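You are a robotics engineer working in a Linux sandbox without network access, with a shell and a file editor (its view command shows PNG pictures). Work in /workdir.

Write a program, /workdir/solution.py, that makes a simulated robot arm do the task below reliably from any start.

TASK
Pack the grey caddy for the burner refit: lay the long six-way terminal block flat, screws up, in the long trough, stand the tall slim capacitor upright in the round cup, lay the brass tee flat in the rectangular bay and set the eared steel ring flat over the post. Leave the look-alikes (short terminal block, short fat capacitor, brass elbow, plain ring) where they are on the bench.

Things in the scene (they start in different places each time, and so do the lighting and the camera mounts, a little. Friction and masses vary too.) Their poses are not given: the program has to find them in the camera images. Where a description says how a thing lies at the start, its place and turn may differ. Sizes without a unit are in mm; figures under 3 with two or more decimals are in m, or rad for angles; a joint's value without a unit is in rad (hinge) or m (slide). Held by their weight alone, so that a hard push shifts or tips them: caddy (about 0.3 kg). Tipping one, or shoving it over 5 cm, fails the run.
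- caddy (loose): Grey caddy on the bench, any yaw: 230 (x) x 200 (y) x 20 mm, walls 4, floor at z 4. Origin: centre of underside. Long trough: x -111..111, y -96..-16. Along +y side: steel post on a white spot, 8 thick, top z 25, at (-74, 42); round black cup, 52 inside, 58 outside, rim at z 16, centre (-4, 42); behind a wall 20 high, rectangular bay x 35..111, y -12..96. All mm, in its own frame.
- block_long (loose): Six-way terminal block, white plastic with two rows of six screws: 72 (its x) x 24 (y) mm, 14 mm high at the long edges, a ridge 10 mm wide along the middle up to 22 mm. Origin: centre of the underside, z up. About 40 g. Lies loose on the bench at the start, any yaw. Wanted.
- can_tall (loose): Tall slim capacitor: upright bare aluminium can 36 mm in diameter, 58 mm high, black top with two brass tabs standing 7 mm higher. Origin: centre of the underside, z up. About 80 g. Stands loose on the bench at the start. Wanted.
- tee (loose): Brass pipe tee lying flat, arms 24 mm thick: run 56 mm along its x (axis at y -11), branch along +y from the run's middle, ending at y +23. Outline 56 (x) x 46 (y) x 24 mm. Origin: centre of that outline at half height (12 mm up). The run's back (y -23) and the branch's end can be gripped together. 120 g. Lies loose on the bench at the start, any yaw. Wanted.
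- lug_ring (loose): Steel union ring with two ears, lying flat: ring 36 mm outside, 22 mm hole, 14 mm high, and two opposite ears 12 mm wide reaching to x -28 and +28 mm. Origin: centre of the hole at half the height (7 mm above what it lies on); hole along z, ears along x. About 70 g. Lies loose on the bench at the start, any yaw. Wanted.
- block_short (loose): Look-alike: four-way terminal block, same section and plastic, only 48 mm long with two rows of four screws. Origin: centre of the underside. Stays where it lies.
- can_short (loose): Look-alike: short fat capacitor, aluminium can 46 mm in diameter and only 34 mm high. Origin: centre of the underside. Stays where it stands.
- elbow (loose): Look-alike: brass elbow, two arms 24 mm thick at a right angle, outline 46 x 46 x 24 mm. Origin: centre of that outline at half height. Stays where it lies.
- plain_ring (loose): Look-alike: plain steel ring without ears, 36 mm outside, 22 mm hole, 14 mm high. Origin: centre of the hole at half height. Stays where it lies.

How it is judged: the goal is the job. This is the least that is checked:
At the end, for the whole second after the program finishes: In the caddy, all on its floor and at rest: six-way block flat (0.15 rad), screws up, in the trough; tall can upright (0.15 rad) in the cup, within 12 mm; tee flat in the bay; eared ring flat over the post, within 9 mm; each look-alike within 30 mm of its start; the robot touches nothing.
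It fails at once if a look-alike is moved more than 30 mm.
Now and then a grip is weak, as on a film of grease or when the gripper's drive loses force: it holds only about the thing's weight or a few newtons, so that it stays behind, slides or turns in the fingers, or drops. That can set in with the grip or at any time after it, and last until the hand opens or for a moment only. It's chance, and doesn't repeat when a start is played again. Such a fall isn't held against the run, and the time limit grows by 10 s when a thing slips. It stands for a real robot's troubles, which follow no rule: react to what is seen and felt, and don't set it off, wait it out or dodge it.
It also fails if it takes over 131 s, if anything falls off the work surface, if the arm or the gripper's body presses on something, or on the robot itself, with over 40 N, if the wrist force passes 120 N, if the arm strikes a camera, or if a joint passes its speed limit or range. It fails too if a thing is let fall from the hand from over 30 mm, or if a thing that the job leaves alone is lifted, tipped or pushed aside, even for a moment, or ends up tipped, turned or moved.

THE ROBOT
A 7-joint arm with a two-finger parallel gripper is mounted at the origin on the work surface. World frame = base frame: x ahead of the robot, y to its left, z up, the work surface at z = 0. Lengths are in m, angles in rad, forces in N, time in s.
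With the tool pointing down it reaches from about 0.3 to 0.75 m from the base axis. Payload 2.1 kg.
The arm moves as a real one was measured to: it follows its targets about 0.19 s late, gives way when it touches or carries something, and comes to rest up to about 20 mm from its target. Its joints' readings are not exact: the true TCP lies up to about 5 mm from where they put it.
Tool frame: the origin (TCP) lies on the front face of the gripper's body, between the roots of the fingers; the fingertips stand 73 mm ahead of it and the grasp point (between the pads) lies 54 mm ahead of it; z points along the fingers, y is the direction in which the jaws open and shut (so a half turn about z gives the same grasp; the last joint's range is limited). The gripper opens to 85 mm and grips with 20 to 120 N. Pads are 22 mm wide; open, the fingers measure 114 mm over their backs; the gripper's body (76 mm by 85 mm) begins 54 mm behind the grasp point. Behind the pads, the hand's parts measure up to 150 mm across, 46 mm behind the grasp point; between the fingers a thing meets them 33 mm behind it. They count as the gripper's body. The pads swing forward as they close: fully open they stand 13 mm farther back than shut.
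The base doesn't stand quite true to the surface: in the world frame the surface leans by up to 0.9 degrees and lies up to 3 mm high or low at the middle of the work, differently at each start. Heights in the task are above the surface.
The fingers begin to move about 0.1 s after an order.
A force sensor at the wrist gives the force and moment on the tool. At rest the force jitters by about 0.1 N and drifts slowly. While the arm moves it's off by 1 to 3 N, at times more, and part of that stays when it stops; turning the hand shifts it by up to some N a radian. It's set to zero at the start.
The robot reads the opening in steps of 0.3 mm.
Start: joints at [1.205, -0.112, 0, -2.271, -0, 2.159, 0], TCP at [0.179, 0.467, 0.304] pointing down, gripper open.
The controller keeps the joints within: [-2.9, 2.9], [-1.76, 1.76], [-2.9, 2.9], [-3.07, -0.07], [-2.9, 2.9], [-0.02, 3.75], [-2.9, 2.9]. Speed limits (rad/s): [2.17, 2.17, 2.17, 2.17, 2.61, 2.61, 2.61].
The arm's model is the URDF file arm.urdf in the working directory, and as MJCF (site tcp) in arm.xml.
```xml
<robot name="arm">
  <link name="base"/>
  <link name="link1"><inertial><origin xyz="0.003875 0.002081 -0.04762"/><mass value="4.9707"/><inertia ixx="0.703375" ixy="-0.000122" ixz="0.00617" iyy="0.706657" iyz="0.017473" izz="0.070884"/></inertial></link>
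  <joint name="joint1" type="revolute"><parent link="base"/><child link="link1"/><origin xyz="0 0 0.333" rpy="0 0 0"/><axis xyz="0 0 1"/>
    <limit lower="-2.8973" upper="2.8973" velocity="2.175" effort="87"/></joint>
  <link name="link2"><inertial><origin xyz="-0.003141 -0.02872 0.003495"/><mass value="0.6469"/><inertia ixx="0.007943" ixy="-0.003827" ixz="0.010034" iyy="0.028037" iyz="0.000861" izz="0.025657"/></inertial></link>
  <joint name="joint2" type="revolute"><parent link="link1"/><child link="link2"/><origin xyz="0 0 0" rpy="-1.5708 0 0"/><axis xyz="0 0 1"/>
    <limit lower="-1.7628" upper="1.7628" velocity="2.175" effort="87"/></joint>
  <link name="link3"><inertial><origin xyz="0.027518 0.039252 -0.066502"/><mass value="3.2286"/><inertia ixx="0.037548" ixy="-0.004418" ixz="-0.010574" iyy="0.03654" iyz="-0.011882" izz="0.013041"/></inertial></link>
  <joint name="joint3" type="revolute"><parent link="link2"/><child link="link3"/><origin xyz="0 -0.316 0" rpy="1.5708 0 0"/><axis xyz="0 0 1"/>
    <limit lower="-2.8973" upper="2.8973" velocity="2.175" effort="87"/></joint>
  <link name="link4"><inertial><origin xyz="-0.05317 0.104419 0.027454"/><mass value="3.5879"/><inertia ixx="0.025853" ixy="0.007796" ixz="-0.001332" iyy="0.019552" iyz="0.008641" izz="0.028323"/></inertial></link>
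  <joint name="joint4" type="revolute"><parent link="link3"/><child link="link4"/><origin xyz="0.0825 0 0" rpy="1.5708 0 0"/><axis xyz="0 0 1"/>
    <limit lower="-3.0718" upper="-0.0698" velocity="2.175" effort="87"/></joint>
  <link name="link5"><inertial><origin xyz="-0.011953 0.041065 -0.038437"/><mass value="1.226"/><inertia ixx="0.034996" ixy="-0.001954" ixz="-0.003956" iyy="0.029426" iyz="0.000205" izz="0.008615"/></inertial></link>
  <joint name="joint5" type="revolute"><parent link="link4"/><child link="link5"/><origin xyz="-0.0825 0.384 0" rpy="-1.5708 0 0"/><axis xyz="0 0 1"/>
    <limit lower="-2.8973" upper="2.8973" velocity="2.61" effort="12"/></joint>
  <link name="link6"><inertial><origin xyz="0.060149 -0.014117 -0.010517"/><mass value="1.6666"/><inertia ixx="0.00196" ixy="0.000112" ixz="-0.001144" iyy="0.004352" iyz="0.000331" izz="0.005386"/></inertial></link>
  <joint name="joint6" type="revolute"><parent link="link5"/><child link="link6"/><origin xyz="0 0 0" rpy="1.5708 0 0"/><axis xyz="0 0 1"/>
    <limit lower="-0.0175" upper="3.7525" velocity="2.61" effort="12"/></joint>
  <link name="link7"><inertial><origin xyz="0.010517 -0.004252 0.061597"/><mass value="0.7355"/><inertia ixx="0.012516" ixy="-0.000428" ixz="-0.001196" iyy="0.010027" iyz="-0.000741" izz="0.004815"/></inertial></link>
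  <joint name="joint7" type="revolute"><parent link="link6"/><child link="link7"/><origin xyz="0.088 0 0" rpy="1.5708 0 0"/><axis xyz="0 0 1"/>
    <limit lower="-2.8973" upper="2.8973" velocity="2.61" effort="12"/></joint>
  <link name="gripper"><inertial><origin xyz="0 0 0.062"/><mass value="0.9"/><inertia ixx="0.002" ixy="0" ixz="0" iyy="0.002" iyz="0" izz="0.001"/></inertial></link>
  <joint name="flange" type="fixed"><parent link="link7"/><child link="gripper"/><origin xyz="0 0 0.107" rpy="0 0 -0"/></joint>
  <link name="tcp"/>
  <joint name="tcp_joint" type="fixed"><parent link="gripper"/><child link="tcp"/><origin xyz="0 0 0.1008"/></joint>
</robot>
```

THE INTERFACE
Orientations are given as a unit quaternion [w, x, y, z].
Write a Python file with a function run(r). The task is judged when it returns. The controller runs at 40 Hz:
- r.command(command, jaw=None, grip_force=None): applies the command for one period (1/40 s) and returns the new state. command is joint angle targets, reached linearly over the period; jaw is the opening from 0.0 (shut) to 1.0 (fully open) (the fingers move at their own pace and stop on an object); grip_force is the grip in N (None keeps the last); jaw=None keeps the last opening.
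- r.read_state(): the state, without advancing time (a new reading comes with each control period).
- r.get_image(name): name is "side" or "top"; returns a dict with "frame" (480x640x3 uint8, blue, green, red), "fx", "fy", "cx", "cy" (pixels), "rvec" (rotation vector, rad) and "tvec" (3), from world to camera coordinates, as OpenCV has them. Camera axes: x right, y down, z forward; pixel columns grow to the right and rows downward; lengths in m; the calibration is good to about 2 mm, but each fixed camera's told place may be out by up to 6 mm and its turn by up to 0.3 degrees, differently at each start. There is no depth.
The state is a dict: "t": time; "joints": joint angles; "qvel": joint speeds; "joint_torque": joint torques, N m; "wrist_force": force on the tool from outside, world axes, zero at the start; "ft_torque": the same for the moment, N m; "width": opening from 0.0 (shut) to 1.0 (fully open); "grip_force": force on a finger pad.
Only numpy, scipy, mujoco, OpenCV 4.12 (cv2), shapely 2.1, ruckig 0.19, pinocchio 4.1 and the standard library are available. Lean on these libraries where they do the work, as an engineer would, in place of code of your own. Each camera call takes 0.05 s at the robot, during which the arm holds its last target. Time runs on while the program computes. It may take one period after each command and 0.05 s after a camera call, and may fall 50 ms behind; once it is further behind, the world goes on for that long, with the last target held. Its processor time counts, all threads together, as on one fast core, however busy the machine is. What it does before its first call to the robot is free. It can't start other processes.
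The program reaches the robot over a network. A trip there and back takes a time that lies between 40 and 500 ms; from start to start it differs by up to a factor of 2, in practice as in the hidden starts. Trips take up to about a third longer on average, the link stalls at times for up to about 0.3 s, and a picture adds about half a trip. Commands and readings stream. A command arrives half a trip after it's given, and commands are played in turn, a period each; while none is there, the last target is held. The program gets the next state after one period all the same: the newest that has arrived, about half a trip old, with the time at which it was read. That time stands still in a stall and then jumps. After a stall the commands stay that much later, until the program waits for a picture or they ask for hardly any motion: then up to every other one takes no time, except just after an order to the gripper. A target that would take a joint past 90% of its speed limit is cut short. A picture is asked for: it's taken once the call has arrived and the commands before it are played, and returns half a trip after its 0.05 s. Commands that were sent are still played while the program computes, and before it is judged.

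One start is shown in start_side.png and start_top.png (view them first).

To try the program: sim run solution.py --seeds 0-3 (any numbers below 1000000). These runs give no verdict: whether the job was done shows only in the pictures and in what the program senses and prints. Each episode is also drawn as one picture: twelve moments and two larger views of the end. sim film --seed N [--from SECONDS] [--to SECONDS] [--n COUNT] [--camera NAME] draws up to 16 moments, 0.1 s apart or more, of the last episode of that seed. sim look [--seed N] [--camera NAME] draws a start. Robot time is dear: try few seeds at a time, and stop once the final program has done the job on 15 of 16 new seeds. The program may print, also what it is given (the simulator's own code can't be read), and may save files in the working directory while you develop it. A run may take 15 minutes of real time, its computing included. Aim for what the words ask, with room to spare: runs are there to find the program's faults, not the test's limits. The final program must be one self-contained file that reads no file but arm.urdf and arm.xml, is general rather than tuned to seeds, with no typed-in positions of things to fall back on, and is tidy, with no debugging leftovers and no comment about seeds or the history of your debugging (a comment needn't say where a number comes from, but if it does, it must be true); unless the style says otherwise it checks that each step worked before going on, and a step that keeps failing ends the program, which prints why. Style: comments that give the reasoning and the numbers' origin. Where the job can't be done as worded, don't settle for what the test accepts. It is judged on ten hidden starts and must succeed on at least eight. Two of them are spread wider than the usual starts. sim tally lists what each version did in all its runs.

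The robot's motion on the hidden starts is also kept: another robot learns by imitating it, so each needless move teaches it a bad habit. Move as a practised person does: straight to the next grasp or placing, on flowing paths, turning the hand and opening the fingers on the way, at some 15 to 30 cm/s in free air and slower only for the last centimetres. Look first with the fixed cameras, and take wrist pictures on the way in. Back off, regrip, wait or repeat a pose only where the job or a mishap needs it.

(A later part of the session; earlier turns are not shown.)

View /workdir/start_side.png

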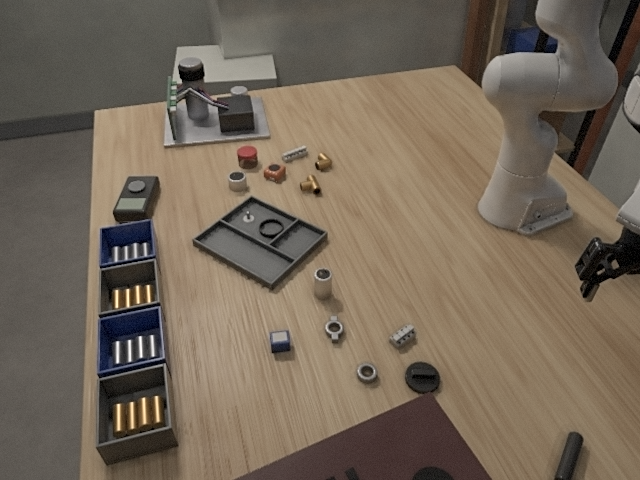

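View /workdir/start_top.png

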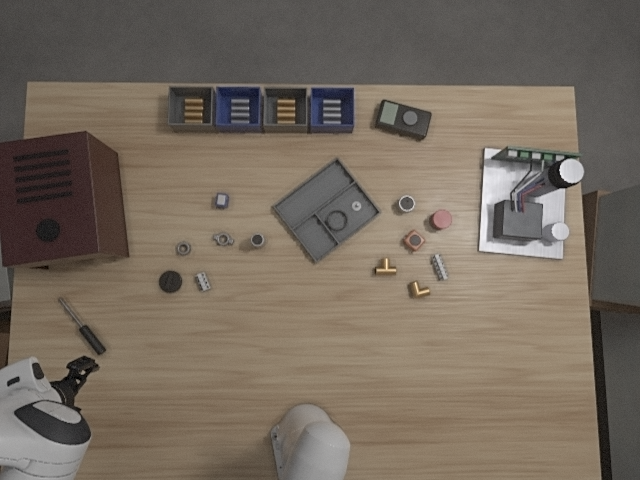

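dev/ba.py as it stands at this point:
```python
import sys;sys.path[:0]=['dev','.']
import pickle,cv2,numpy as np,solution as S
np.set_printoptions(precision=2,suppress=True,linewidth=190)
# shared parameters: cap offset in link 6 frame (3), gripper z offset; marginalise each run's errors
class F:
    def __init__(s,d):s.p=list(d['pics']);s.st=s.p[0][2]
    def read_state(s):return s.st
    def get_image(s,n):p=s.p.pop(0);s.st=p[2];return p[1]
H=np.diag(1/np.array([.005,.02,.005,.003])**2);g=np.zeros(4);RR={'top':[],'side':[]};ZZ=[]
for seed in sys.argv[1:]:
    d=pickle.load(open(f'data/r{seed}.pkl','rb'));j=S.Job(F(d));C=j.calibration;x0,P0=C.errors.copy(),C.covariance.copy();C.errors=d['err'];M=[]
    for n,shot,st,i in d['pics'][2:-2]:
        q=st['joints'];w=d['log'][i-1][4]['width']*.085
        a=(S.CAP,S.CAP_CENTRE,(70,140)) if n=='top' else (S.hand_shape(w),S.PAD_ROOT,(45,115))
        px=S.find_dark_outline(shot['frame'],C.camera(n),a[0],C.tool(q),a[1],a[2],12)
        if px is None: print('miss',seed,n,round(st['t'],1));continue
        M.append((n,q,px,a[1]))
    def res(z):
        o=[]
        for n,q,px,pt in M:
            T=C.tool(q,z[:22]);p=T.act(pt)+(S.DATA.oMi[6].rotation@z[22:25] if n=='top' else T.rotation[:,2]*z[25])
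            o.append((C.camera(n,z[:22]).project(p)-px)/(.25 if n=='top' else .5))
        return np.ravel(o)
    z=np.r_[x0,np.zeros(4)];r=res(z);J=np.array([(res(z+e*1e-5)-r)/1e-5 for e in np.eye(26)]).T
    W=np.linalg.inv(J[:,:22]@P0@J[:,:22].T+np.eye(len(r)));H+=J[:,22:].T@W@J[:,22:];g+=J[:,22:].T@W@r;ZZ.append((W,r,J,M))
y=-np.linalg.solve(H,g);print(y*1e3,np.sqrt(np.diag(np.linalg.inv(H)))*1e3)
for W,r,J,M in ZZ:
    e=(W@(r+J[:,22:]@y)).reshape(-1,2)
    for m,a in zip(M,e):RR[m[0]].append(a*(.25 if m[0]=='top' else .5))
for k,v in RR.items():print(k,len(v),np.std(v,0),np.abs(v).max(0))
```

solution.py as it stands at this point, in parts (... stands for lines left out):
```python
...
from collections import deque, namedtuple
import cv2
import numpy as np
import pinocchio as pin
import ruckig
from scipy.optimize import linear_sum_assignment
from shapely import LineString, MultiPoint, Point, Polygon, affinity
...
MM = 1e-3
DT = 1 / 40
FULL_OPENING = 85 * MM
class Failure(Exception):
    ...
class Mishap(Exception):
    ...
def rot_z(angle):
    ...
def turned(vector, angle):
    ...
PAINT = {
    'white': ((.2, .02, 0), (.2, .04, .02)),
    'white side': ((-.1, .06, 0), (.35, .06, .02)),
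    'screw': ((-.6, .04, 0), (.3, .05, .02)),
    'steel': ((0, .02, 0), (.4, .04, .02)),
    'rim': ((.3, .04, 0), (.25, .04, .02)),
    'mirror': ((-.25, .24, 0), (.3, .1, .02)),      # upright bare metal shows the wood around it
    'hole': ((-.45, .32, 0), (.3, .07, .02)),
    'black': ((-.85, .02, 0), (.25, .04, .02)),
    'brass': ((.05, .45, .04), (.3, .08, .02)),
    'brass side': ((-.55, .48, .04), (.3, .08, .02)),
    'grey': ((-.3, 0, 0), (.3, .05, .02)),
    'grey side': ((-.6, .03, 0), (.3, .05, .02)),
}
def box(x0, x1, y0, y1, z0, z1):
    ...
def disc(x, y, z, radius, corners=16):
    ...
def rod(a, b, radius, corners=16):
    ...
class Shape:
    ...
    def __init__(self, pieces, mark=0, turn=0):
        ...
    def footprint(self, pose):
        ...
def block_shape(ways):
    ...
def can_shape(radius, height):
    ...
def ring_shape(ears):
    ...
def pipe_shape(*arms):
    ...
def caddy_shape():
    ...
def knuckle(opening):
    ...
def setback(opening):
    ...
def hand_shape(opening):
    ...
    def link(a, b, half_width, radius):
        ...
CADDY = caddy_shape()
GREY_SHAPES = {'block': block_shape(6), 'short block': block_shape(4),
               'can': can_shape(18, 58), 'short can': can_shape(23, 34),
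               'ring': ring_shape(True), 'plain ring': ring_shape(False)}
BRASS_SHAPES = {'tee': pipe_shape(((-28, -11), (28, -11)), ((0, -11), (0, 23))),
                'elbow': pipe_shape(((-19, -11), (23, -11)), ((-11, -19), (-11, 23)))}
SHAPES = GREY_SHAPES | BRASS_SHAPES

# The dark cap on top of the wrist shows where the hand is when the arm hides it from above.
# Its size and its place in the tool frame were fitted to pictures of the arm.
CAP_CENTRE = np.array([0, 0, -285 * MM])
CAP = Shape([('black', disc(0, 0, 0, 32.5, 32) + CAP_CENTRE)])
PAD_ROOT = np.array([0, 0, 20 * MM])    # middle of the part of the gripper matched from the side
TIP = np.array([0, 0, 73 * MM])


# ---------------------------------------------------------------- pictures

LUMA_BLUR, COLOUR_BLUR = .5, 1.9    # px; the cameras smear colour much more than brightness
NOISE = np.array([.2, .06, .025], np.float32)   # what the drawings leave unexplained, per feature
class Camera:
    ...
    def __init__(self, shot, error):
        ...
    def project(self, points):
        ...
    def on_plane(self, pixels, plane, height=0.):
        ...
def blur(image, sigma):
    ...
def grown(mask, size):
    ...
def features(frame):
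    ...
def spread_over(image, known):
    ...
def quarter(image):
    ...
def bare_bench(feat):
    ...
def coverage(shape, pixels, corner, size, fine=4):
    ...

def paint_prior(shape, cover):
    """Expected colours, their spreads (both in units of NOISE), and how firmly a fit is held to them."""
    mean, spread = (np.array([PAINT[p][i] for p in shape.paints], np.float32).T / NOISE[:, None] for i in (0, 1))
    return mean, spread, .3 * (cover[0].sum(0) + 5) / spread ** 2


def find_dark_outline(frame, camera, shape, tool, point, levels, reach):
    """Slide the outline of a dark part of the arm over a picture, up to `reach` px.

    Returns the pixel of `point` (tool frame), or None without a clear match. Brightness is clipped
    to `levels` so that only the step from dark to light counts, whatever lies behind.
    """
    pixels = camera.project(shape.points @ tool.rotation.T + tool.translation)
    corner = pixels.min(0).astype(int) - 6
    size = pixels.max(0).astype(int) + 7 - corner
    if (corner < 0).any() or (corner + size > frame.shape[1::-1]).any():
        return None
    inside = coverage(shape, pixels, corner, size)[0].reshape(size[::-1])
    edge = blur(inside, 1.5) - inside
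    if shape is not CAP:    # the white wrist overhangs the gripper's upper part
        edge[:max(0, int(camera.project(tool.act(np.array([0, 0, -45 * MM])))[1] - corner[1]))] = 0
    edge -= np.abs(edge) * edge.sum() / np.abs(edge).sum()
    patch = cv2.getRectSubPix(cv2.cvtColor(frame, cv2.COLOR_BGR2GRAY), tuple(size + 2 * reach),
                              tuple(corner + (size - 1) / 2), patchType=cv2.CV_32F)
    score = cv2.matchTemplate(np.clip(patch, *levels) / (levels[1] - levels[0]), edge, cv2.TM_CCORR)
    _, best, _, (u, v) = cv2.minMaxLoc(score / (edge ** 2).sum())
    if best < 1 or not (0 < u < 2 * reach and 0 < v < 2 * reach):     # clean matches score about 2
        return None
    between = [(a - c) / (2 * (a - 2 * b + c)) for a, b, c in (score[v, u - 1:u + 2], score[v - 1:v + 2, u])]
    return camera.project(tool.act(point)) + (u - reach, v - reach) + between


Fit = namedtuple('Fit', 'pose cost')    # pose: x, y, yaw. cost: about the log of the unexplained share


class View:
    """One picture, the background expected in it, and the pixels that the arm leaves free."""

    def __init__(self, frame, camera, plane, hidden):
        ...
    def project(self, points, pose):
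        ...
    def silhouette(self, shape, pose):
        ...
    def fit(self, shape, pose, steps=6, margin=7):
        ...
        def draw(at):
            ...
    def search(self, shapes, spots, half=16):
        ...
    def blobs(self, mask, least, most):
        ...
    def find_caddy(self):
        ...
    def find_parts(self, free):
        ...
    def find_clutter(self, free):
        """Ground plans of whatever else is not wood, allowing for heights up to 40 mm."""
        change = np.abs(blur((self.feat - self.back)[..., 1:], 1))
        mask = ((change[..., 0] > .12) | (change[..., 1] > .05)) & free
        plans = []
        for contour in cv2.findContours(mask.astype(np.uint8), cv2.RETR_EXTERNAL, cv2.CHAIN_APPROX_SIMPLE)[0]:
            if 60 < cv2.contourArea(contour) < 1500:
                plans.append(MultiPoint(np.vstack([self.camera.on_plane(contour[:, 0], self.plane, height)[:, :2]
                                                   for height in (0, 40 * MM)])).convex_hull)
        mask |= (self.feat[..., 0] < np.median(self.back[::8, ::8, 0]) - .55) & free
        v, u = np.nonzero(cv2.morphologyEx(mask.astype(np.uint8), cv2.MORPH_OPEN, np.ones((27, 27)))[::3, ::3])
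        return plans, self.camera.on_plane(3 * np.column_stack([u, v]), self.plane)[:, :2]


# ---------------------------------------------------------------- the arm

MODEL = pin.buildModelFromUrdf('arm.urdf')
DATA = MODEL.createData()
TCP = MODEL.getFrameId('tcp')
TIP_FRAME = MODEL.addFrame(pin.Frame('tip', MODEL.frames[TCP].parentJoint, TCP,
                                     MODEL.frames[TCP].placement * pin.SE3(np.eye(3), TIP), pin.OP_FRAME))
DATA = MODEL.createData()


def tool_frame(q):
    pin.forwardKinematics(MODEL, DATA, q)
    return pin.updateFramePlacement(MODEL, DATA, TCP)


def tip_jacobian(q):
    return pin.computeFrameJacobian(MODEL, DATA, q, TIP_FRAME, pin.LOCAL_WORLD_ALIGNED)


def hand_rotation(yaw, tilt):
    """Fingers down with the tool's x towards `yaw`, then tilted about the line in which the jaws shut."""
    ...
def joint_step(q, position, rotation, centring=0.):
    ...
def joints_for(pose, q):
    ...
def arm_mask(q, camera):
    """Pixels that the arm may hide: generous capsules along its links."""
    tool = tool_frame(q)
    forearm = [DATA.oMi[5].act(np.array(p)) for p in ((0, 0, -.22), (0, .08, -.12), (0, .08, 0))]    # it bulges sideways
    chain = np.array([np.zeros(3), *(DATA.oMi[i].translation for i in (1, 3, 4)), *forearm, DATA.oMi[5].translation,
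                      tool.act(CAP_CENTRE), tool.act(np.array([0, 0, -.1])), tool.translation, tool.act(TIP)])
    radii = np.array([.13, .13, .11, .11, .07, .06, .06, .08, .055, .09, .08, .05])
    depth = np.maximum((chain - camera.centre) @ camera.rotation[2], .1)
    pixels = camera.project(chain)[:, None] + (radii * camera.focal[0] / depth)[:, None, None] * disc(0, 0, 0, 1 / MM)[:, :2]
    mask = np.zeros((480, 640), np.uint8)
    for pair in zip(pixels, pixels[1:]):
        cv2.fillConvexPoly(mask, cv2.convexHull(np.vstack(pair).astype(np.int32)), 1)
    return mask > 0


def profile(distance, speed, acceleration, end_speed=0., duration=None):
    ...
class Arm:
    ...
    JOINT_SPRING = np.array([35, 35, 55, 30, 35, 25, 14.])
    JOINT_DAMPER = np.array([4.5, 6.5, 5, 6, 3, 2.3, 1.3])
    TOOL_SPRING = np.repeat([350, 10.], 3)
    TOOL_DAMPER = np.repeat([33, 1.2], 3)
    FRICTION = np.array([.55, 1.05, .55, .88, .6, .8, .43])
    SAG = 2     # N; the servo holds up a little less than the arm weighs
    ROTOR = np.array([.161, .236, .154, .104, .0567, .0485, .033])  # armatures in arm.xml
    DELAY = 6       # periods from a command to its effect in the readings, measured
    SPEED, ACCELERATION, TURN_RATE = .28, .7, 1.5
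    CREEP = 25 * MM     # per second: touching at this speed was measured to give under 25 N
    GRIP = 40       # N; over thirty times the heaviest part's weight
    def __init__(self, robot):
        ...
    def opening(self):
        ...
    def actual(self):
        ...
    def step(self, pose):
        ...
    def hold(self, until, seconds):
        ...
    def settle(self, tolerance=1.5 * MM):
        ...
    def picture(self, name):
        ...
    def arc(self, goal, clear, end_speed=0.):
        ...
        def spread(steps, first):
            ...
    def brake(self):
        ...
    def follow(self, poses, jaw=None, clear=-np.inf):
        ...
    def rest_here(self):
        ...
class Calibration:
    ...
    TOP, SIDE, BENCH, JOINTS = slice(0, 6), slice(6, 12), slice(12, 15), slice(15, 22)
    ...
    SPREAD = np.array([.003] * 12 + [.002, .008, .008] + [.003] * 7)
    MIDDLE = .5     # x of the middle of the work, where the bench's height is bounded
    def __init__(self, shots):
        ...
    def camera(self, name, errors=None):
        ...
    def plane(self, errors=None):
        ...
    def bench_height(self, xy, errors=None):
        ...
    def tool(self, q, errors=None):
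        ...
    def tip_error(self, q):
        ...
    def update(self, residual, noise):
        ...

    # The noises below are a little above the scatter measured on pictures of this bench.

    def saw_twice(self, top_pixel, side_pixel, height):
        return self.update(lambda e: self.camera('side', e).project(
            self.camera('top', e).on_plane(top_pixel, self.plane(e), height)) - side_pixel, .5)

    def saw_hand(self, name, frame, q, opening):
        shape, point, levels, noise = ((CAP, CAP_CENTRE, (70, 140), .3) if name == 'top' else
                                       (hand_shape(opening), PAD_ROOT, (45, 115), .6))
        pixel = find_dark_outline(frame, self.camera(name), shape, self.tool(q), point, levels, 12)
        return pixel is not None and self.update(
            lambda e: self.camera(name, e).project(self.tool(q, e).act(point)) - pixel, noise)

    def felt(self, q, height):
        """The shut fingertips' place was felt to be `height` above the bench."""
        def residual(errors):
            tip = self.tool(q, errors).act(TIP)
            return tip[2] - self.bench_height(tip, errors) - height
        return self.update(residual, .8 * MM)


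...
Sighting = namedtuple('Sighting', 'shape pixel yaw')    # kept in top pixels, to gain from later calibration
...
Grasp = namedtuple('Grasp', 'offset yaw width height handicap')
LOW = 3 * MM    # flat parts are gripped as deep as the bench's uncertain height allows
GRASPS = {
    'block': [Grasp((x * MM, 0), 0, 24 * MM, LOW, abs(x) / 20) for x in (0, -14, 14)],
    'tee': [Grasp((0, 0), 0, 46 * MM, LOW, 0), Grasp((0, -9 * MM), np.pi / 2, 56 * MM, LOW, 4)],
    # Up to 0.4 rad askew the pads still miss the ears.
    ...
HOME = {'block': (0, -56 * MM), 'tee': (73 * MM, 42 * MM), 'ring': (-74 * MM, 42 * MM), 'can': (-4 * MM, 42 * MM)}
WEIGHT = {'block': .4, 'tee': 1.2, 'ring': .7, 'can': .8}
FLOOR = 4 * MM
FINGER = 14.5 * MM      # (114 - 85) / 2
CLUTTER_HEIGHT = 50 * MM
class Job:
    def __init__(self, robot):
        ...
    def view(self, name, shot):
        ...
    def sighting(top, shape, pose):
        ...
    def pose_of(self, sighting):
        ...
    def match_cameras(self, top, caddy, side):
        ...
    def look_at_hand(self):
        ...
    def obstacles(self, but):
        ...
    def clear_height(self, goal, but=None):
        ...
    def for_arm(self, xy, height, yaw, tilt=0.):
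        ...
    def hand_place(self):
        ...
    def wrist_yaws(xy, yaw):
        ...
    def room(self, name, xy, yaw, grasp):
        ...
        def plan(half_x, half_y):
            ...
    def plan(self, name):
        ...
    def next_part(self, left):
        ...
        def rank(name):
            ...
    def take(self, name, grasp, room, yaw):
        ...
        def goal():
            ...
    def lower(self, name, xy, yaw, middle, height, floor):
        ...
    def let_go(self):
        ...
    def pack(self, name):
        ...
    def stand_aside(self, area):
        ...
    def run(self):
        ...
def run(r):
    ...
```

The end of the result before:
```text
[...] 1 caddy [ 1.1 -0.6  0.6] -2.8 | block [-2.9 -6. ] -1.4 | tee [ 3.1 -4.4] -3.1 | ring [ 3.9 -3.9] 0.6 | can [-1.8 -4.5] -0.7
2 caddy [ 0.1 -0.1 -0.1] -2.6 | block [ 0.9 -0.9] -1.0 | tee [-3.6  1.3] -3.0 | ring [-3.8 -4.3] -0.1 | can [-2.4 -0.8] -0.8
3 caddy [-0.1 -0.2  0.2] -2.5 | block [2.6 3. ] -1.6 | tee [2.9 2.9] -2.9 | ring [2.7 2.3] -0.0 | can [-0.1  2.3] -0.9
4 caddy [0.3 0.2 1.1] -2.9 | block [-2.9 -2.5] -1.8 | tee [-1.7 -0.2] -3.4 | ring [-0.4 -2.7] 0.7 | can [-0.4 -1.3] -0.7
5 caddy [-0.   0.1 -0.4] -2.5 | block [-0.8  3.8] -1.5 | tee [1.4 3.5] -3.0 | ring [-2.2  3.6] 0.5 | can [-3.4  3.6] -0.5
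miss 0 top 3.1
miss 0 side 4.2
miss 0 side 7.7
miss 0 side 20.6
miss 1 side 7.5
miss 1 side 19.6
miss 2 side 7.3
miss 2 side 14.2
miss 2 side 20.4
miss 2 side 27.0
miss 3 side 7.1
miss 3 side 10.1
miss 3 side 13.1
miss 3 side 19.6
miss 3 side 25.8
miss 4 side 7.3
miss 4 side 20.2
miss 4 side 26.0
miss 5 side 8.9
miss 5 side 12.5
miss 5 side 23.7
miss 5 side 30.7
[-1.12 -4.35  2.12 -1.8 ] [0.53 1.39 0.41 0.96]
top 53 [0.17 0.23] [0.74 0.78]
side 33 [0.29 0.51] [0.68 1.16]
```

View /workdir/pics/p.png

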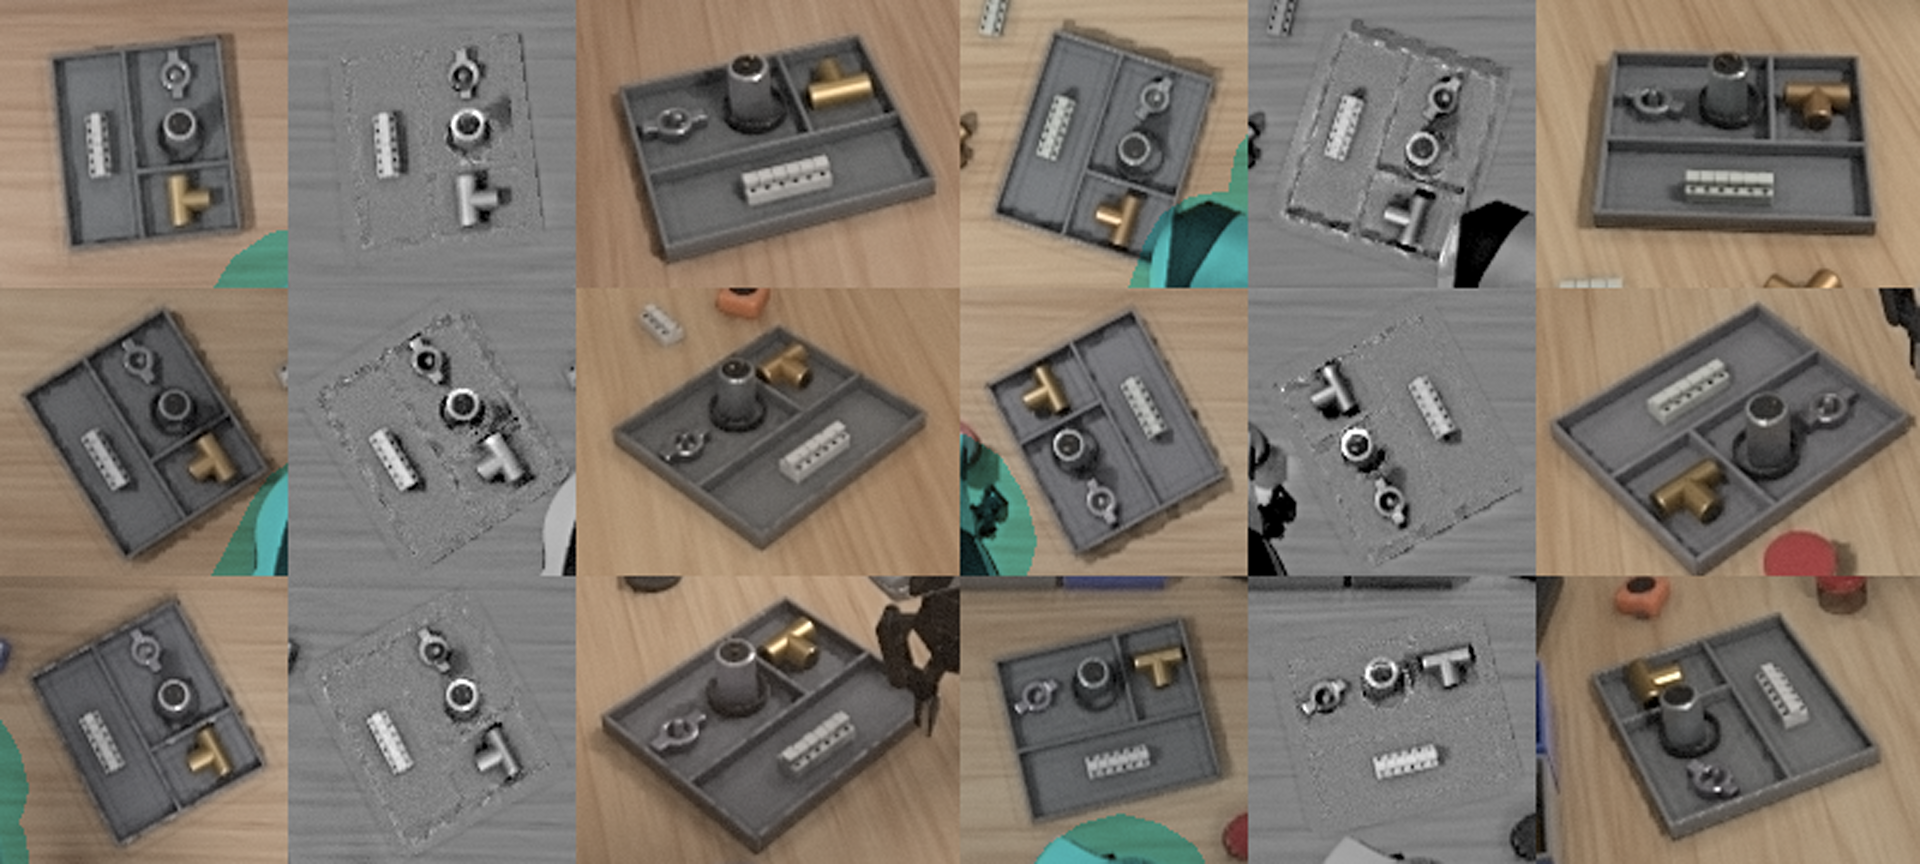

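```bash
cd /workdir; cat > dev/ba.py <<'E'
import sys;sys.path[:0]=['dev','.']
import pickle,cv2,numpy as np
src=open('solution.py').read().replace("    if best < 1 or not","    global BEST;BEST=best\n    if best < .4 or not")
import types;S=types.ModuleType('S');exec(src,S.__dict__)
np.set_printoptions(precision=2,suppress=True,linewidth=190)
class F:
    def __init__(s,d):s.p=list(d['pics']);s.st=s.p[0][2]
    def read_state(s):return s.st
    def get_image(s,n):p=s.p.pop(0);s.st=p[2];return p[1]
def load(seed,levels=(45,115)):
    d=pickle.load(open(f'data/r{seed}.pkl','rb'));j=S.Job(F(d));C=j.calibration;x0,P0=C.errors.copy(),C.covariance.copy();C.errors=d['err'];M=[]
    for n,shot,st,i in d['pics'][2:20]:
        q=st['joints'];w=d['log'][i-1][4]['width']*.085
        a=(S.CAP,S.CAP_CENTRE,(70,140)) if n=='top' else (S.hand_shape(w),S.PAD_ROOT,levels)
        px=S.find_dark_outline(shot['frame'],C.camera(n),a[0],C.tool(q),a[1],a[2],12)
        if px is not None: M.append((n,q,px,a[1],S.BEST))
    tops=[p for p in d['pics'] if p[0]=='top'];cam=C.camera('top');mk=lambda p:S.View(p[1]['frame'],cam,C.plane(),S.arm_mask(p[2]['joints'],cam))
    A,B=mk(tops[0]),mk(tops[-1]);c=j.pose_of(j.caddy);m=S.grown(A.silhouette(S.CADDY,c),9);B.back[m]=A.feat[m]+np.median((B.feat-A.feat)[m],0);B.plane=B.plane+(.004,0,0)
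    O=[]
    for k in range(4):
        qg,qr=tops[2+2*k][2]['joints'],tops[3+2*k][2]['joints'];tip=C.tool(qg).act(S.TIP)[:2]
        n=min(S.HOME,key=lambda n:np.linalg.norm(j.pose_of(j.parts[n])[:2]-tip))
        if n=='ring':continue
        sh=S.SHAPES[n];f=min((B.fit(sh,(*c[:2]+S.turned(S.HOME[n],c[2]),c[2]+a)) for a in(0,np.pi,np.pi/2,-np.pi/2)),key=lambda f:f.cost)
        O.append((n,qg,qr,j.parts[n].pixel,B.project(np.array([0,0,sh.mark]),f.pose),sh.mark))
    def res(z):
        o=[]
        for n,q,px,pt,_ in M:
            T=C.tool(q,z[:22]);p=T.act(pt)+(S.DATA.oMi[6].rotation@z[22:25] if n=='top' else T.rotation[:,2]*z[25])
            o.append((C.camera(n,z[:22]).project(p)-px)/(.25 if n=='top' else np.array([.35,.6])))
        for n,qg,qr,p0,p1,h in O:
            cam=C.camera('top',z[:22]);a=C.tool(qg,z[:22]).actInv(cam.on_plane(p0,C.plane(z[:22]),h));b=C.tool(qr,z[:22]).actInv(cam.on_plane(p1,C.plane(z[:22]),h+.004))
            o.append(np.array([b[0]-a[0],b[1]])/.001)
        return np.ravel(o)
    z=np.r_[x0,np.zeros(4)];r=res(z);J=np.array([(res(z+e*1e-5)-r)/1e-5 for e in np.eye(26)]).T
    return r,J,P0,M,O
R=[load(s) for s in sys.argv[1:]]
H=np.diag(1/np.array([.005,.02,.005,.003])**2);g=np.zeros(4)
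for r,J,P0,M,O in R:
    W=np.linalg.inv(J[:,:22]@P0@J[:,:22].T+np.eye(len(r)));H+=J[:,22:].T@W@J[:,22:];g+=J[:,22:].T@W@r
y=-np.linalg.solve(H,g);print(y*1e3,np.sqrt(np.diag(np.linalg.inv(H)))*1e3)
T={'top':[],'side':[]}
for r,J,P0,M,O in R:
    r=r+J[:,22:]@y;A=J[:,:22];k=2*len(M);x=-P0@A[:k].T@np.linalg.solve(A[:k]@P0@A[:k].T+np.eye(k),r[:k]);e=(r+A@x).reshape(-1,2)
    print([o[0] for o in O],e[len(M):].ravel(),'joints',x[15:]*1e3)
    for m,a in zip(M,e):T[m[0]].append(np.r_[a,m[4]])
for k,v in T.items():
    v=np.array(v);v=v[v[:,2].argsort()]
    for p in np.array_split(v,4):print(k,len(p),p[:,2].min().round(2),p.mean(0),p.std(0),abs(p).max(0))
E
python dev/ba.py 0 1 2 3 4 5
```

```text
[-1.39 -3.67  2.22 -1.43] [0.49 1.19 0.32 0.91]
['block', 'tee', 'can'] [-0.41  0.11  1.21  1.56  0.88  1.09] joints [ 0.62  0.44  1.69 -5.57  4.22 -0.15  0.  ]
['block', 'tee', 'can'] [-0.3   0.26 -1.58  0.15  1.42 -0.38] joints [ 1.58  2.81  1.27 -1.61  3.08  0.56  0.  ]
['block', 'tee', 'can'] [-0.49 -0.12  0.82  0.42  0.32 -0.3 ] joints [ 1.46  1.14  1.61 -2.04 -0.95 -1.87  0.  ]
['block', 'tee', 'can'] [ 1.58 -0.47  2.68 -0.14 -0.5   0.13] joints [-0.07 -2.16  2.47  0.18  1.35 -1.23  0.  ]
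['block', 'tee', 'can'] [-0.15  0.06 -0.9  -0.14 -0.6  -0.56] joints [ 0.68  3.53  1.31 -1.5   0.84 -0.48  0.  ]
['block', 'tee', 'can'] [-0.41  0.68  1.03 -0.16  1.77  0.1 ] joints [-1.13  1.77  3.21 -4.34  1.43 -0.44  0.  ]
top 14 0.95 [-0.26  0.15  1.38] [1.2  1.75 0.24] [3.82 3.29 1.72]
top 14 1.73 [ 0.04 -0.17  1.86] [0.5  0.46 0.1 ] [0.9  0.97 2.05]
top 13 2.06 [0.05 0.06 2.16] [0.4  0.34 0.07] [0.75 0.73 2.29]
top 13 2.29 [0.13 0.18 2.39] [0.51 0.58 0.08] [1.34 1.34 2.56]
side 14 0.51 [-0.11  0.02  0.73] [0.88 1.25 0.13] [2.26 3.78 0.9 ]
side 14 0.91 [-0.04  0.43  1.03] [0.64 1.32 0.08] [1.21 2.61 1.17]
side 13 1.2 [ 0.04 -0.19  1.36] [0.87 0.45 0.08] [1.67 0.91 1.47]
side 13 1.48 [-0.08 -0.14  1.67] [0.75 0.7  0.16] [1.58 1.48 1.92]
```

```bash
cd /workdir; cat > dev/e2.py <<'E'
import sys;sys.path[:0]=['dev','.']
import pickle,cv2,numpy as np,solution as S
o=[]
for seed in range(6):
    d=pickle.load(open(f'data/r{seed}.pkl','rb'));C=S.Calibration({'top':d['pics'][0][1],'side':d['pics'][1][1]});C.errors=d['err']
    for nm,pt in(('top',S.CAP_CENTRE),('side',S.PAD_ROOT)):
        o.append(np.hstack([cv2.getRectSubPix(sh['frame'],(70,70),tuple(C.camera(n).project(C.tool(st['joints']).act(pt)))) for n,sh,st,i in d['pics'][2:20] if n==nm]))
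cv2.imwrite('pics/p.png',cv2.resize(np.vstack(o),None,fx=2.2,fy=2.2,interpolation=2))
E
python dev/e2.py
```

View /workdir/pics/p.png

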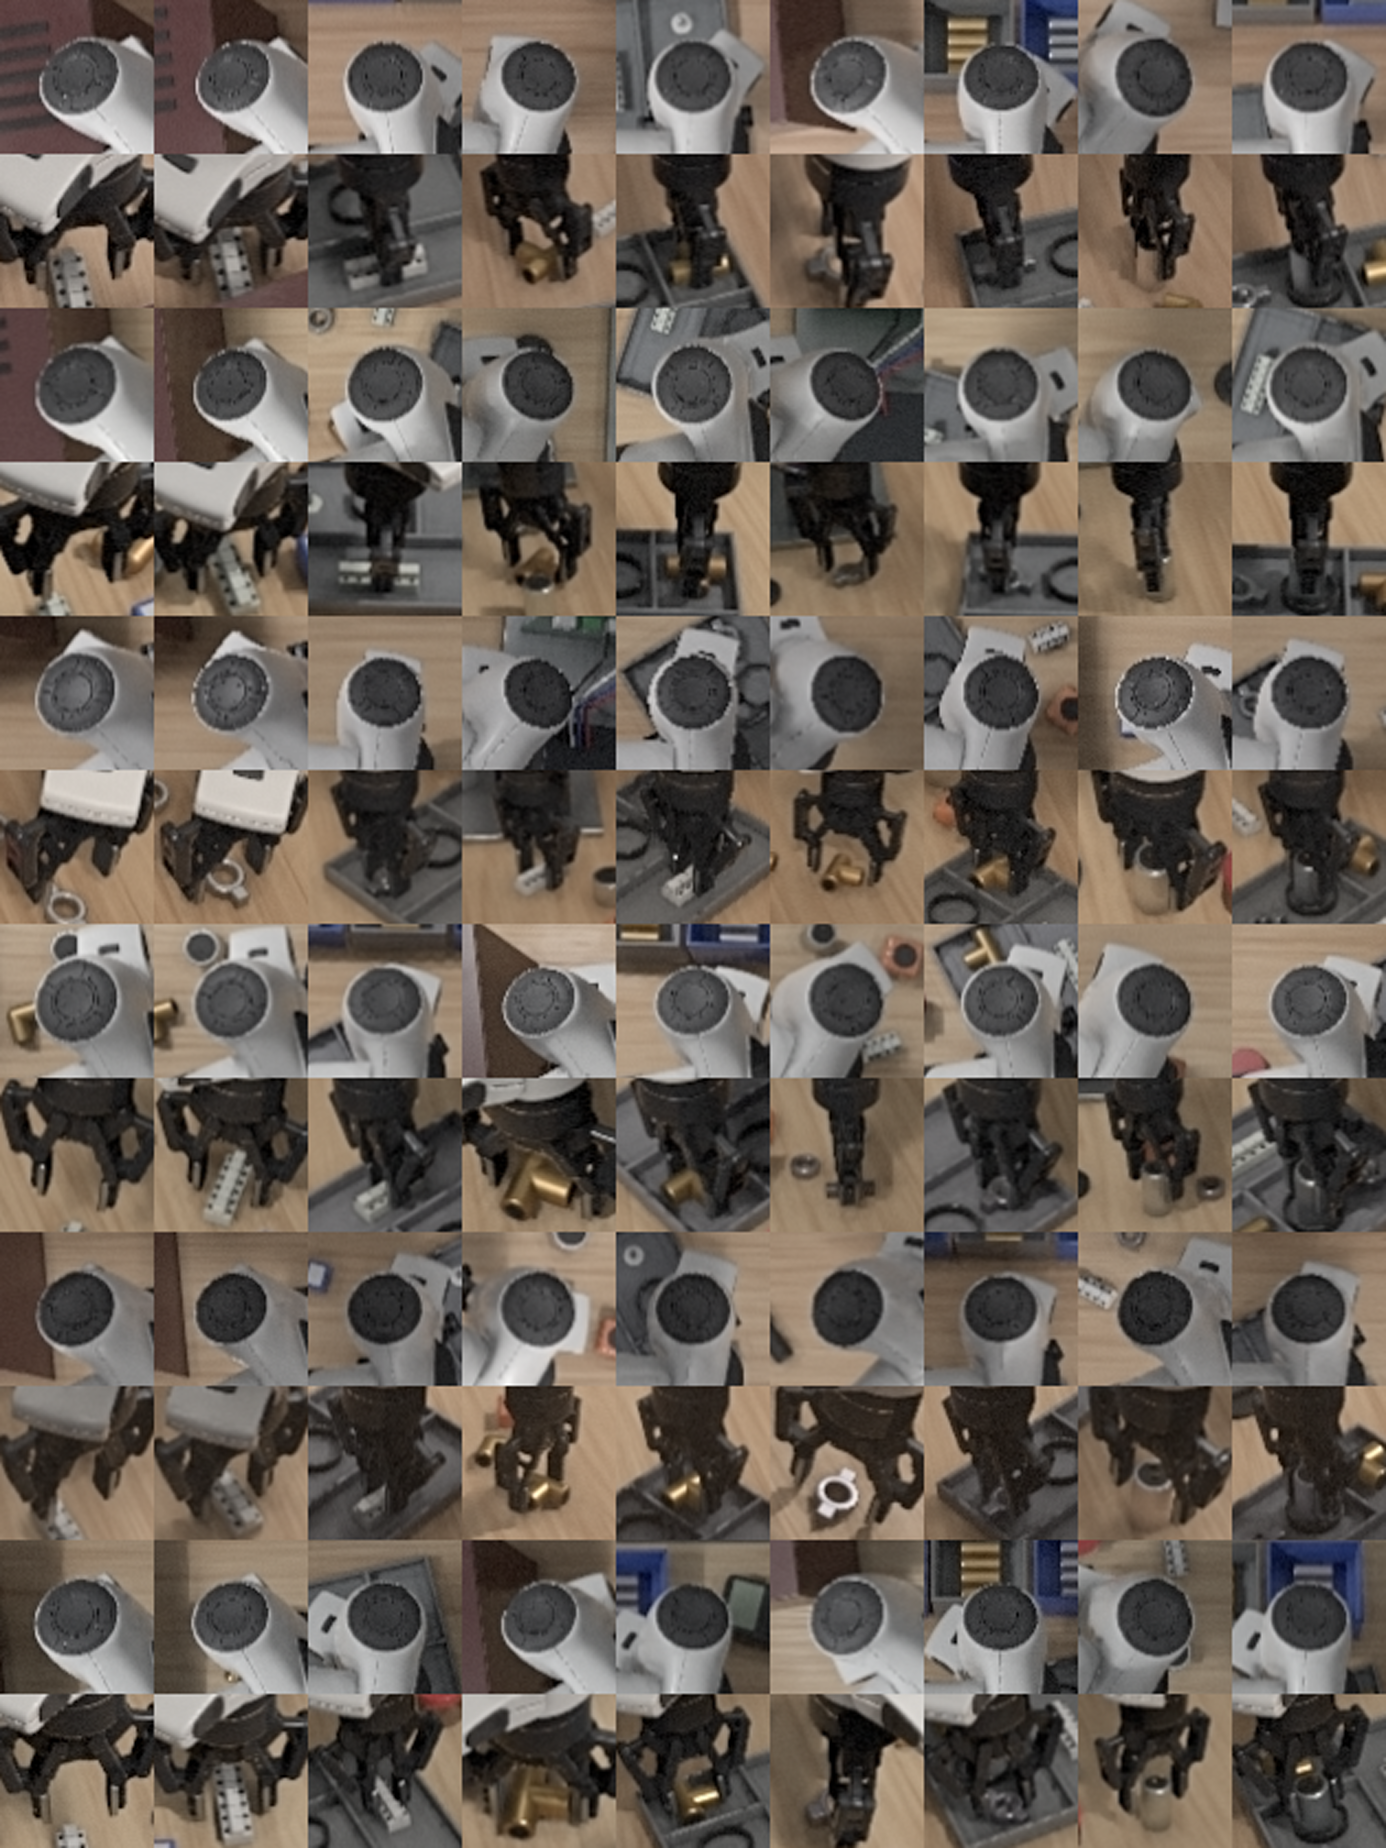

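```bash
cd /workdir; python - <<'E'
s=open('solution.py').read()
def rep(a,b):
    global s
    assert s.count(a)==1,a
    s=s.replace(a,b)
a=s.index("# The dark cap on top");b=s.index("TIP = np.array")
s=s[:a]+'''# The dark cap on top of the wrist shows where the hand is when the arm hides it from above.
# It sits on link 6; its size and place in that link's frame were fitted to pictures of the arm.
CAP_CENTRE = np.array([86.6, 73.5, 2.2]) * MM
CAP = Shape([('black', disc(0, 0, 0, 32.9, 32)[:, [0, 2, 1]] + CAP_CENTRE)])
PAD_ROOT = np.array([0, 0, 20 * MM])    # middle of the part of the gripper matched from the side
'''+s[b:]
a=s.index("def find_dark_outline");b=s.index("Fit = namedtuple")
s=s[:a]+'''def find_dark_outline(frame, camera, shape, link, point, below=None, reach=12):
    """Slide the outline of a dark part of the arm, carried by `link`, over a picture by up to `reach` px.

    Returns the pixel of `point` (in the link's frame), or None without a clear match. If `below`
    is given, only the outline lower in the picture than that point is used.
    """
    pixels = camera.project(shape.points @ link.rotation.T + link.translation)
    corner = pixels.min(0).astype(int) - 6
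    size = pixels.max(0).astype(int) + 7 - corner
    if (corner < 0).any() or (corner + size > frame.shape[1::-1]).any():
        return None
    inside = coverage(shape, pixels, corner, size)[0].reshape(size[::-1])
    if below is not None:
        first_row = max(0, int(camera.project(link.act(below))[1] - corner[1]))
    edge = blur(inside, SG) - inside
    if below is not None:
        edge[:first_row] = inside[:first_row] = 0
    edge -= np.abs(edge) * edge.sum() / np.abs(edge).sum()
    patch = cv2.getRectSubPix(cv2.cvtColor(frame, cv2.COLOR_BGR2GRAY), tuple(size + 2 * reach),
                              tuple(corner + (size - 1) / 2), patchType=cv2.CV_32F)
    # Only the first step up from the part's own brightness counts, whatever lies behind it.
    own = np.median(patch[reach:-reach, reach:-reach][inside > .9])
    score = cv2.matchTemplate(np.clip((patch - own - LO) / SPAN, 0, 1), edge, cv2.TM_CCORR)
    _, best, _, (u, v) = cv2.minMaxLoc(score / (edge ** 2).sum())
    if best < 1 or not (0 < u < 2 * reach and 0 < v < 2 * reach):     # clean matches score about 2
        return None
    between = [(a - c) / (2 * (a - 2 * b + c)) for a, b, c in (score[v, u - 1:u + 2], score[v - 1:v + 2, u])]
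    return camera.project(link.act(point)) + (u - reach, v - reach) + between

SG,LO,SPAN=1,5,45
'''+s[b:]
rep("def tip_jacobian","""def wrist_frame(q):
    pin.forwardKinematics(MODEL, DATA, q)
    return DATA.oMi[6].copy()


def tip_jacobian""")
rep("tool.act(CAP_CENTRE), tool","DATA.oMi[6].act(CAP_CENTRE), tool")
a=s.index("    def saw_hand");b=s.index("    def felt")
s=s[:a]+'''    def saw_hand(self, name, frame, q, opening):
        if name == 'top':
            link, shape, point, below, noise = wrist_frame, CAP, CAP_CENTRE, None, .3
        else:   # the white wrist overhangs the gripper's upper part
            link, shape, point, below, noise = tool_frame, hand_shape(opening), PAD_ROOT, np.array([0, 0, -45 * MM]), .6
        pixel = find_dark_outline(frame, self.camera(name), shape, link(q + self.errors[self.JOINTS]), point, below)
        return pixel is not None and self.update(
            lambda e: self.camera(name, e).project(link(q + e[self.JOINTS]).act(point)) - pixel, noise)

'''+s[b:]
rep("MODEL.getFrameId('tcp')","MODEL.getFrameId('tcp')") 
rep("DATA = MODEL.createData()\nTCP","TCP")
open('solution.py','w').write(s)
s=open('dev/ba.py').read()
rep("""        a=(S.CAP,S.CAP_CENTRE,(70,140)) if n=='top' else (S.hand_shape(w),S.PAD_ROOT,levels)
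        px=S.find_dark_outline(shot['frame'],C.camera(n),a[0],C.tool(q),a[1],a[2],12)
""","""        a=(S.CAP,S.CAP_CENTRE,None,S.wrist_frame) if n=='top' else (S.hand_shape(w),S.PAD_ROOT,np.array([0,0,-.045]),S.tool_frame)
        px=S.find_dark_outline(shot['frame'],C.camera(n),a[0],a[3](q+C.errors[15:]),a[1],a[2])
""")
rep("p=T.act(pt)+(S.DATA.oMi[6].rotation@z[22:25] if n=='top' else T.rotation[:,2]*z[25])","p=S.DATA.oMi[6].act(pt+z[22:25]) if n=='top' else T.act(pt+(0,0,z[25]))")
rep("R=[load","import os\nif os.environ.get('V'):S.SG,S.LO,S.SPAN=eval(os.environ['V'])\nR=[load")
rep("np.array_split(v,4)","np.array_split(v,2)")
open('dev/ba.py','w').write(s)
E
export OPENBLAS_NUM_THREADS=1; for v in 1.5,5,45 1,5,45 .7,5,45 1,5,25; do (V=$v python dev/ba.py 0 1 2 3 4 5 | grep -v joints > /tmp/v$v) & done; wait; tail -n 9 /tmp/v*,*
```

```text
==> /tmp/v.7,5,45 <==
[ 0.14 -0.02  0.08 -1.72] [0.49 1.2  0.32 0.91]
top 27 1.85 [-0.07 -0.16  2.9 ] [1.57 2.08 0.56] [4.84 4.45 3.69]
top 27 3.71 [0.05 0.23 4.15] [0.48 0.63 0.26] [0.98 1.85 4.7 ]
side 27 0.95 [-0.13  0.22  1.7 ] [0.89 1.65 0.29] [3.36 6.86 2.15]
side 27 2.18 [ 0.07 -0.12  2.61] [0.78 0.83 0.32] [1.89 2.02 3.37]

==> /tmp/v1,5,25 <==
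[ 1.14 -2.9  -0.08 -1.69] [0.49 1.2  0.32 0.91]
top 27 1.29 [-0.16 -0.03  2.18] [1.05 1.45 0.41] [2.7  4.18 2.7 ]
top 27 2.72 [0.17 0.06 3.06] [0.6  0.91 0.18] [1.61 2.28 3.47]
side 27 0.85 [0.02 0.36 1.34] [1.08 1.87 0.21] [3.3  7.19 1.66]
side 27 1.68 [-0.05 -0.28  1.95] [0.84 0.94 0.18] [1.92 2.68 2.32]

==> /tmp/v1,5,45 <==
[ 0.55 -0.91 -0.01 -1.31] [0.49 1.2  0.32 0.91]
top 27 1.34 [-0.09 -0.09  2.17] [1.31 2.   0.43] [4.8  4.2  2.78]
top 27 2.79 [0.08 0.17 3.07] [0.46 0.56 0.16] [0.97 1.42 3.42]
side 27 0.75 [-0.16  0.26  1.29] [0.88 1.66 0.22] [3.17 6.8  1.63]
side 27 1.65 [ 0.1  -0.16  1.96] [0.76 0.89 0.22] [1.79 2.17 2.44]

==> /tmp/v1.5,5,45 <==
[ 0.5  -0.9   0.   -1.51] [0.49 1.2  0.32 0.91]
top 27 1.04 [ 0.   -0.16  1.75] [1.25 1.81 0.37] [4.66 4.09 2.24]
top 27 2.26 [-0.01  0.24  2.45] [0.43 0.59 0.11] [0.85 1.55 2.67]
side 27 0.65 [-0.08 -0.    1.07] [0.81 1.52 0.19] [2.89 6.55 1.36]
side 27 1.37 [0.03 0.12 1.6 ] [0.81 1.12 0.16] [1.78 3.67 1.91]
```

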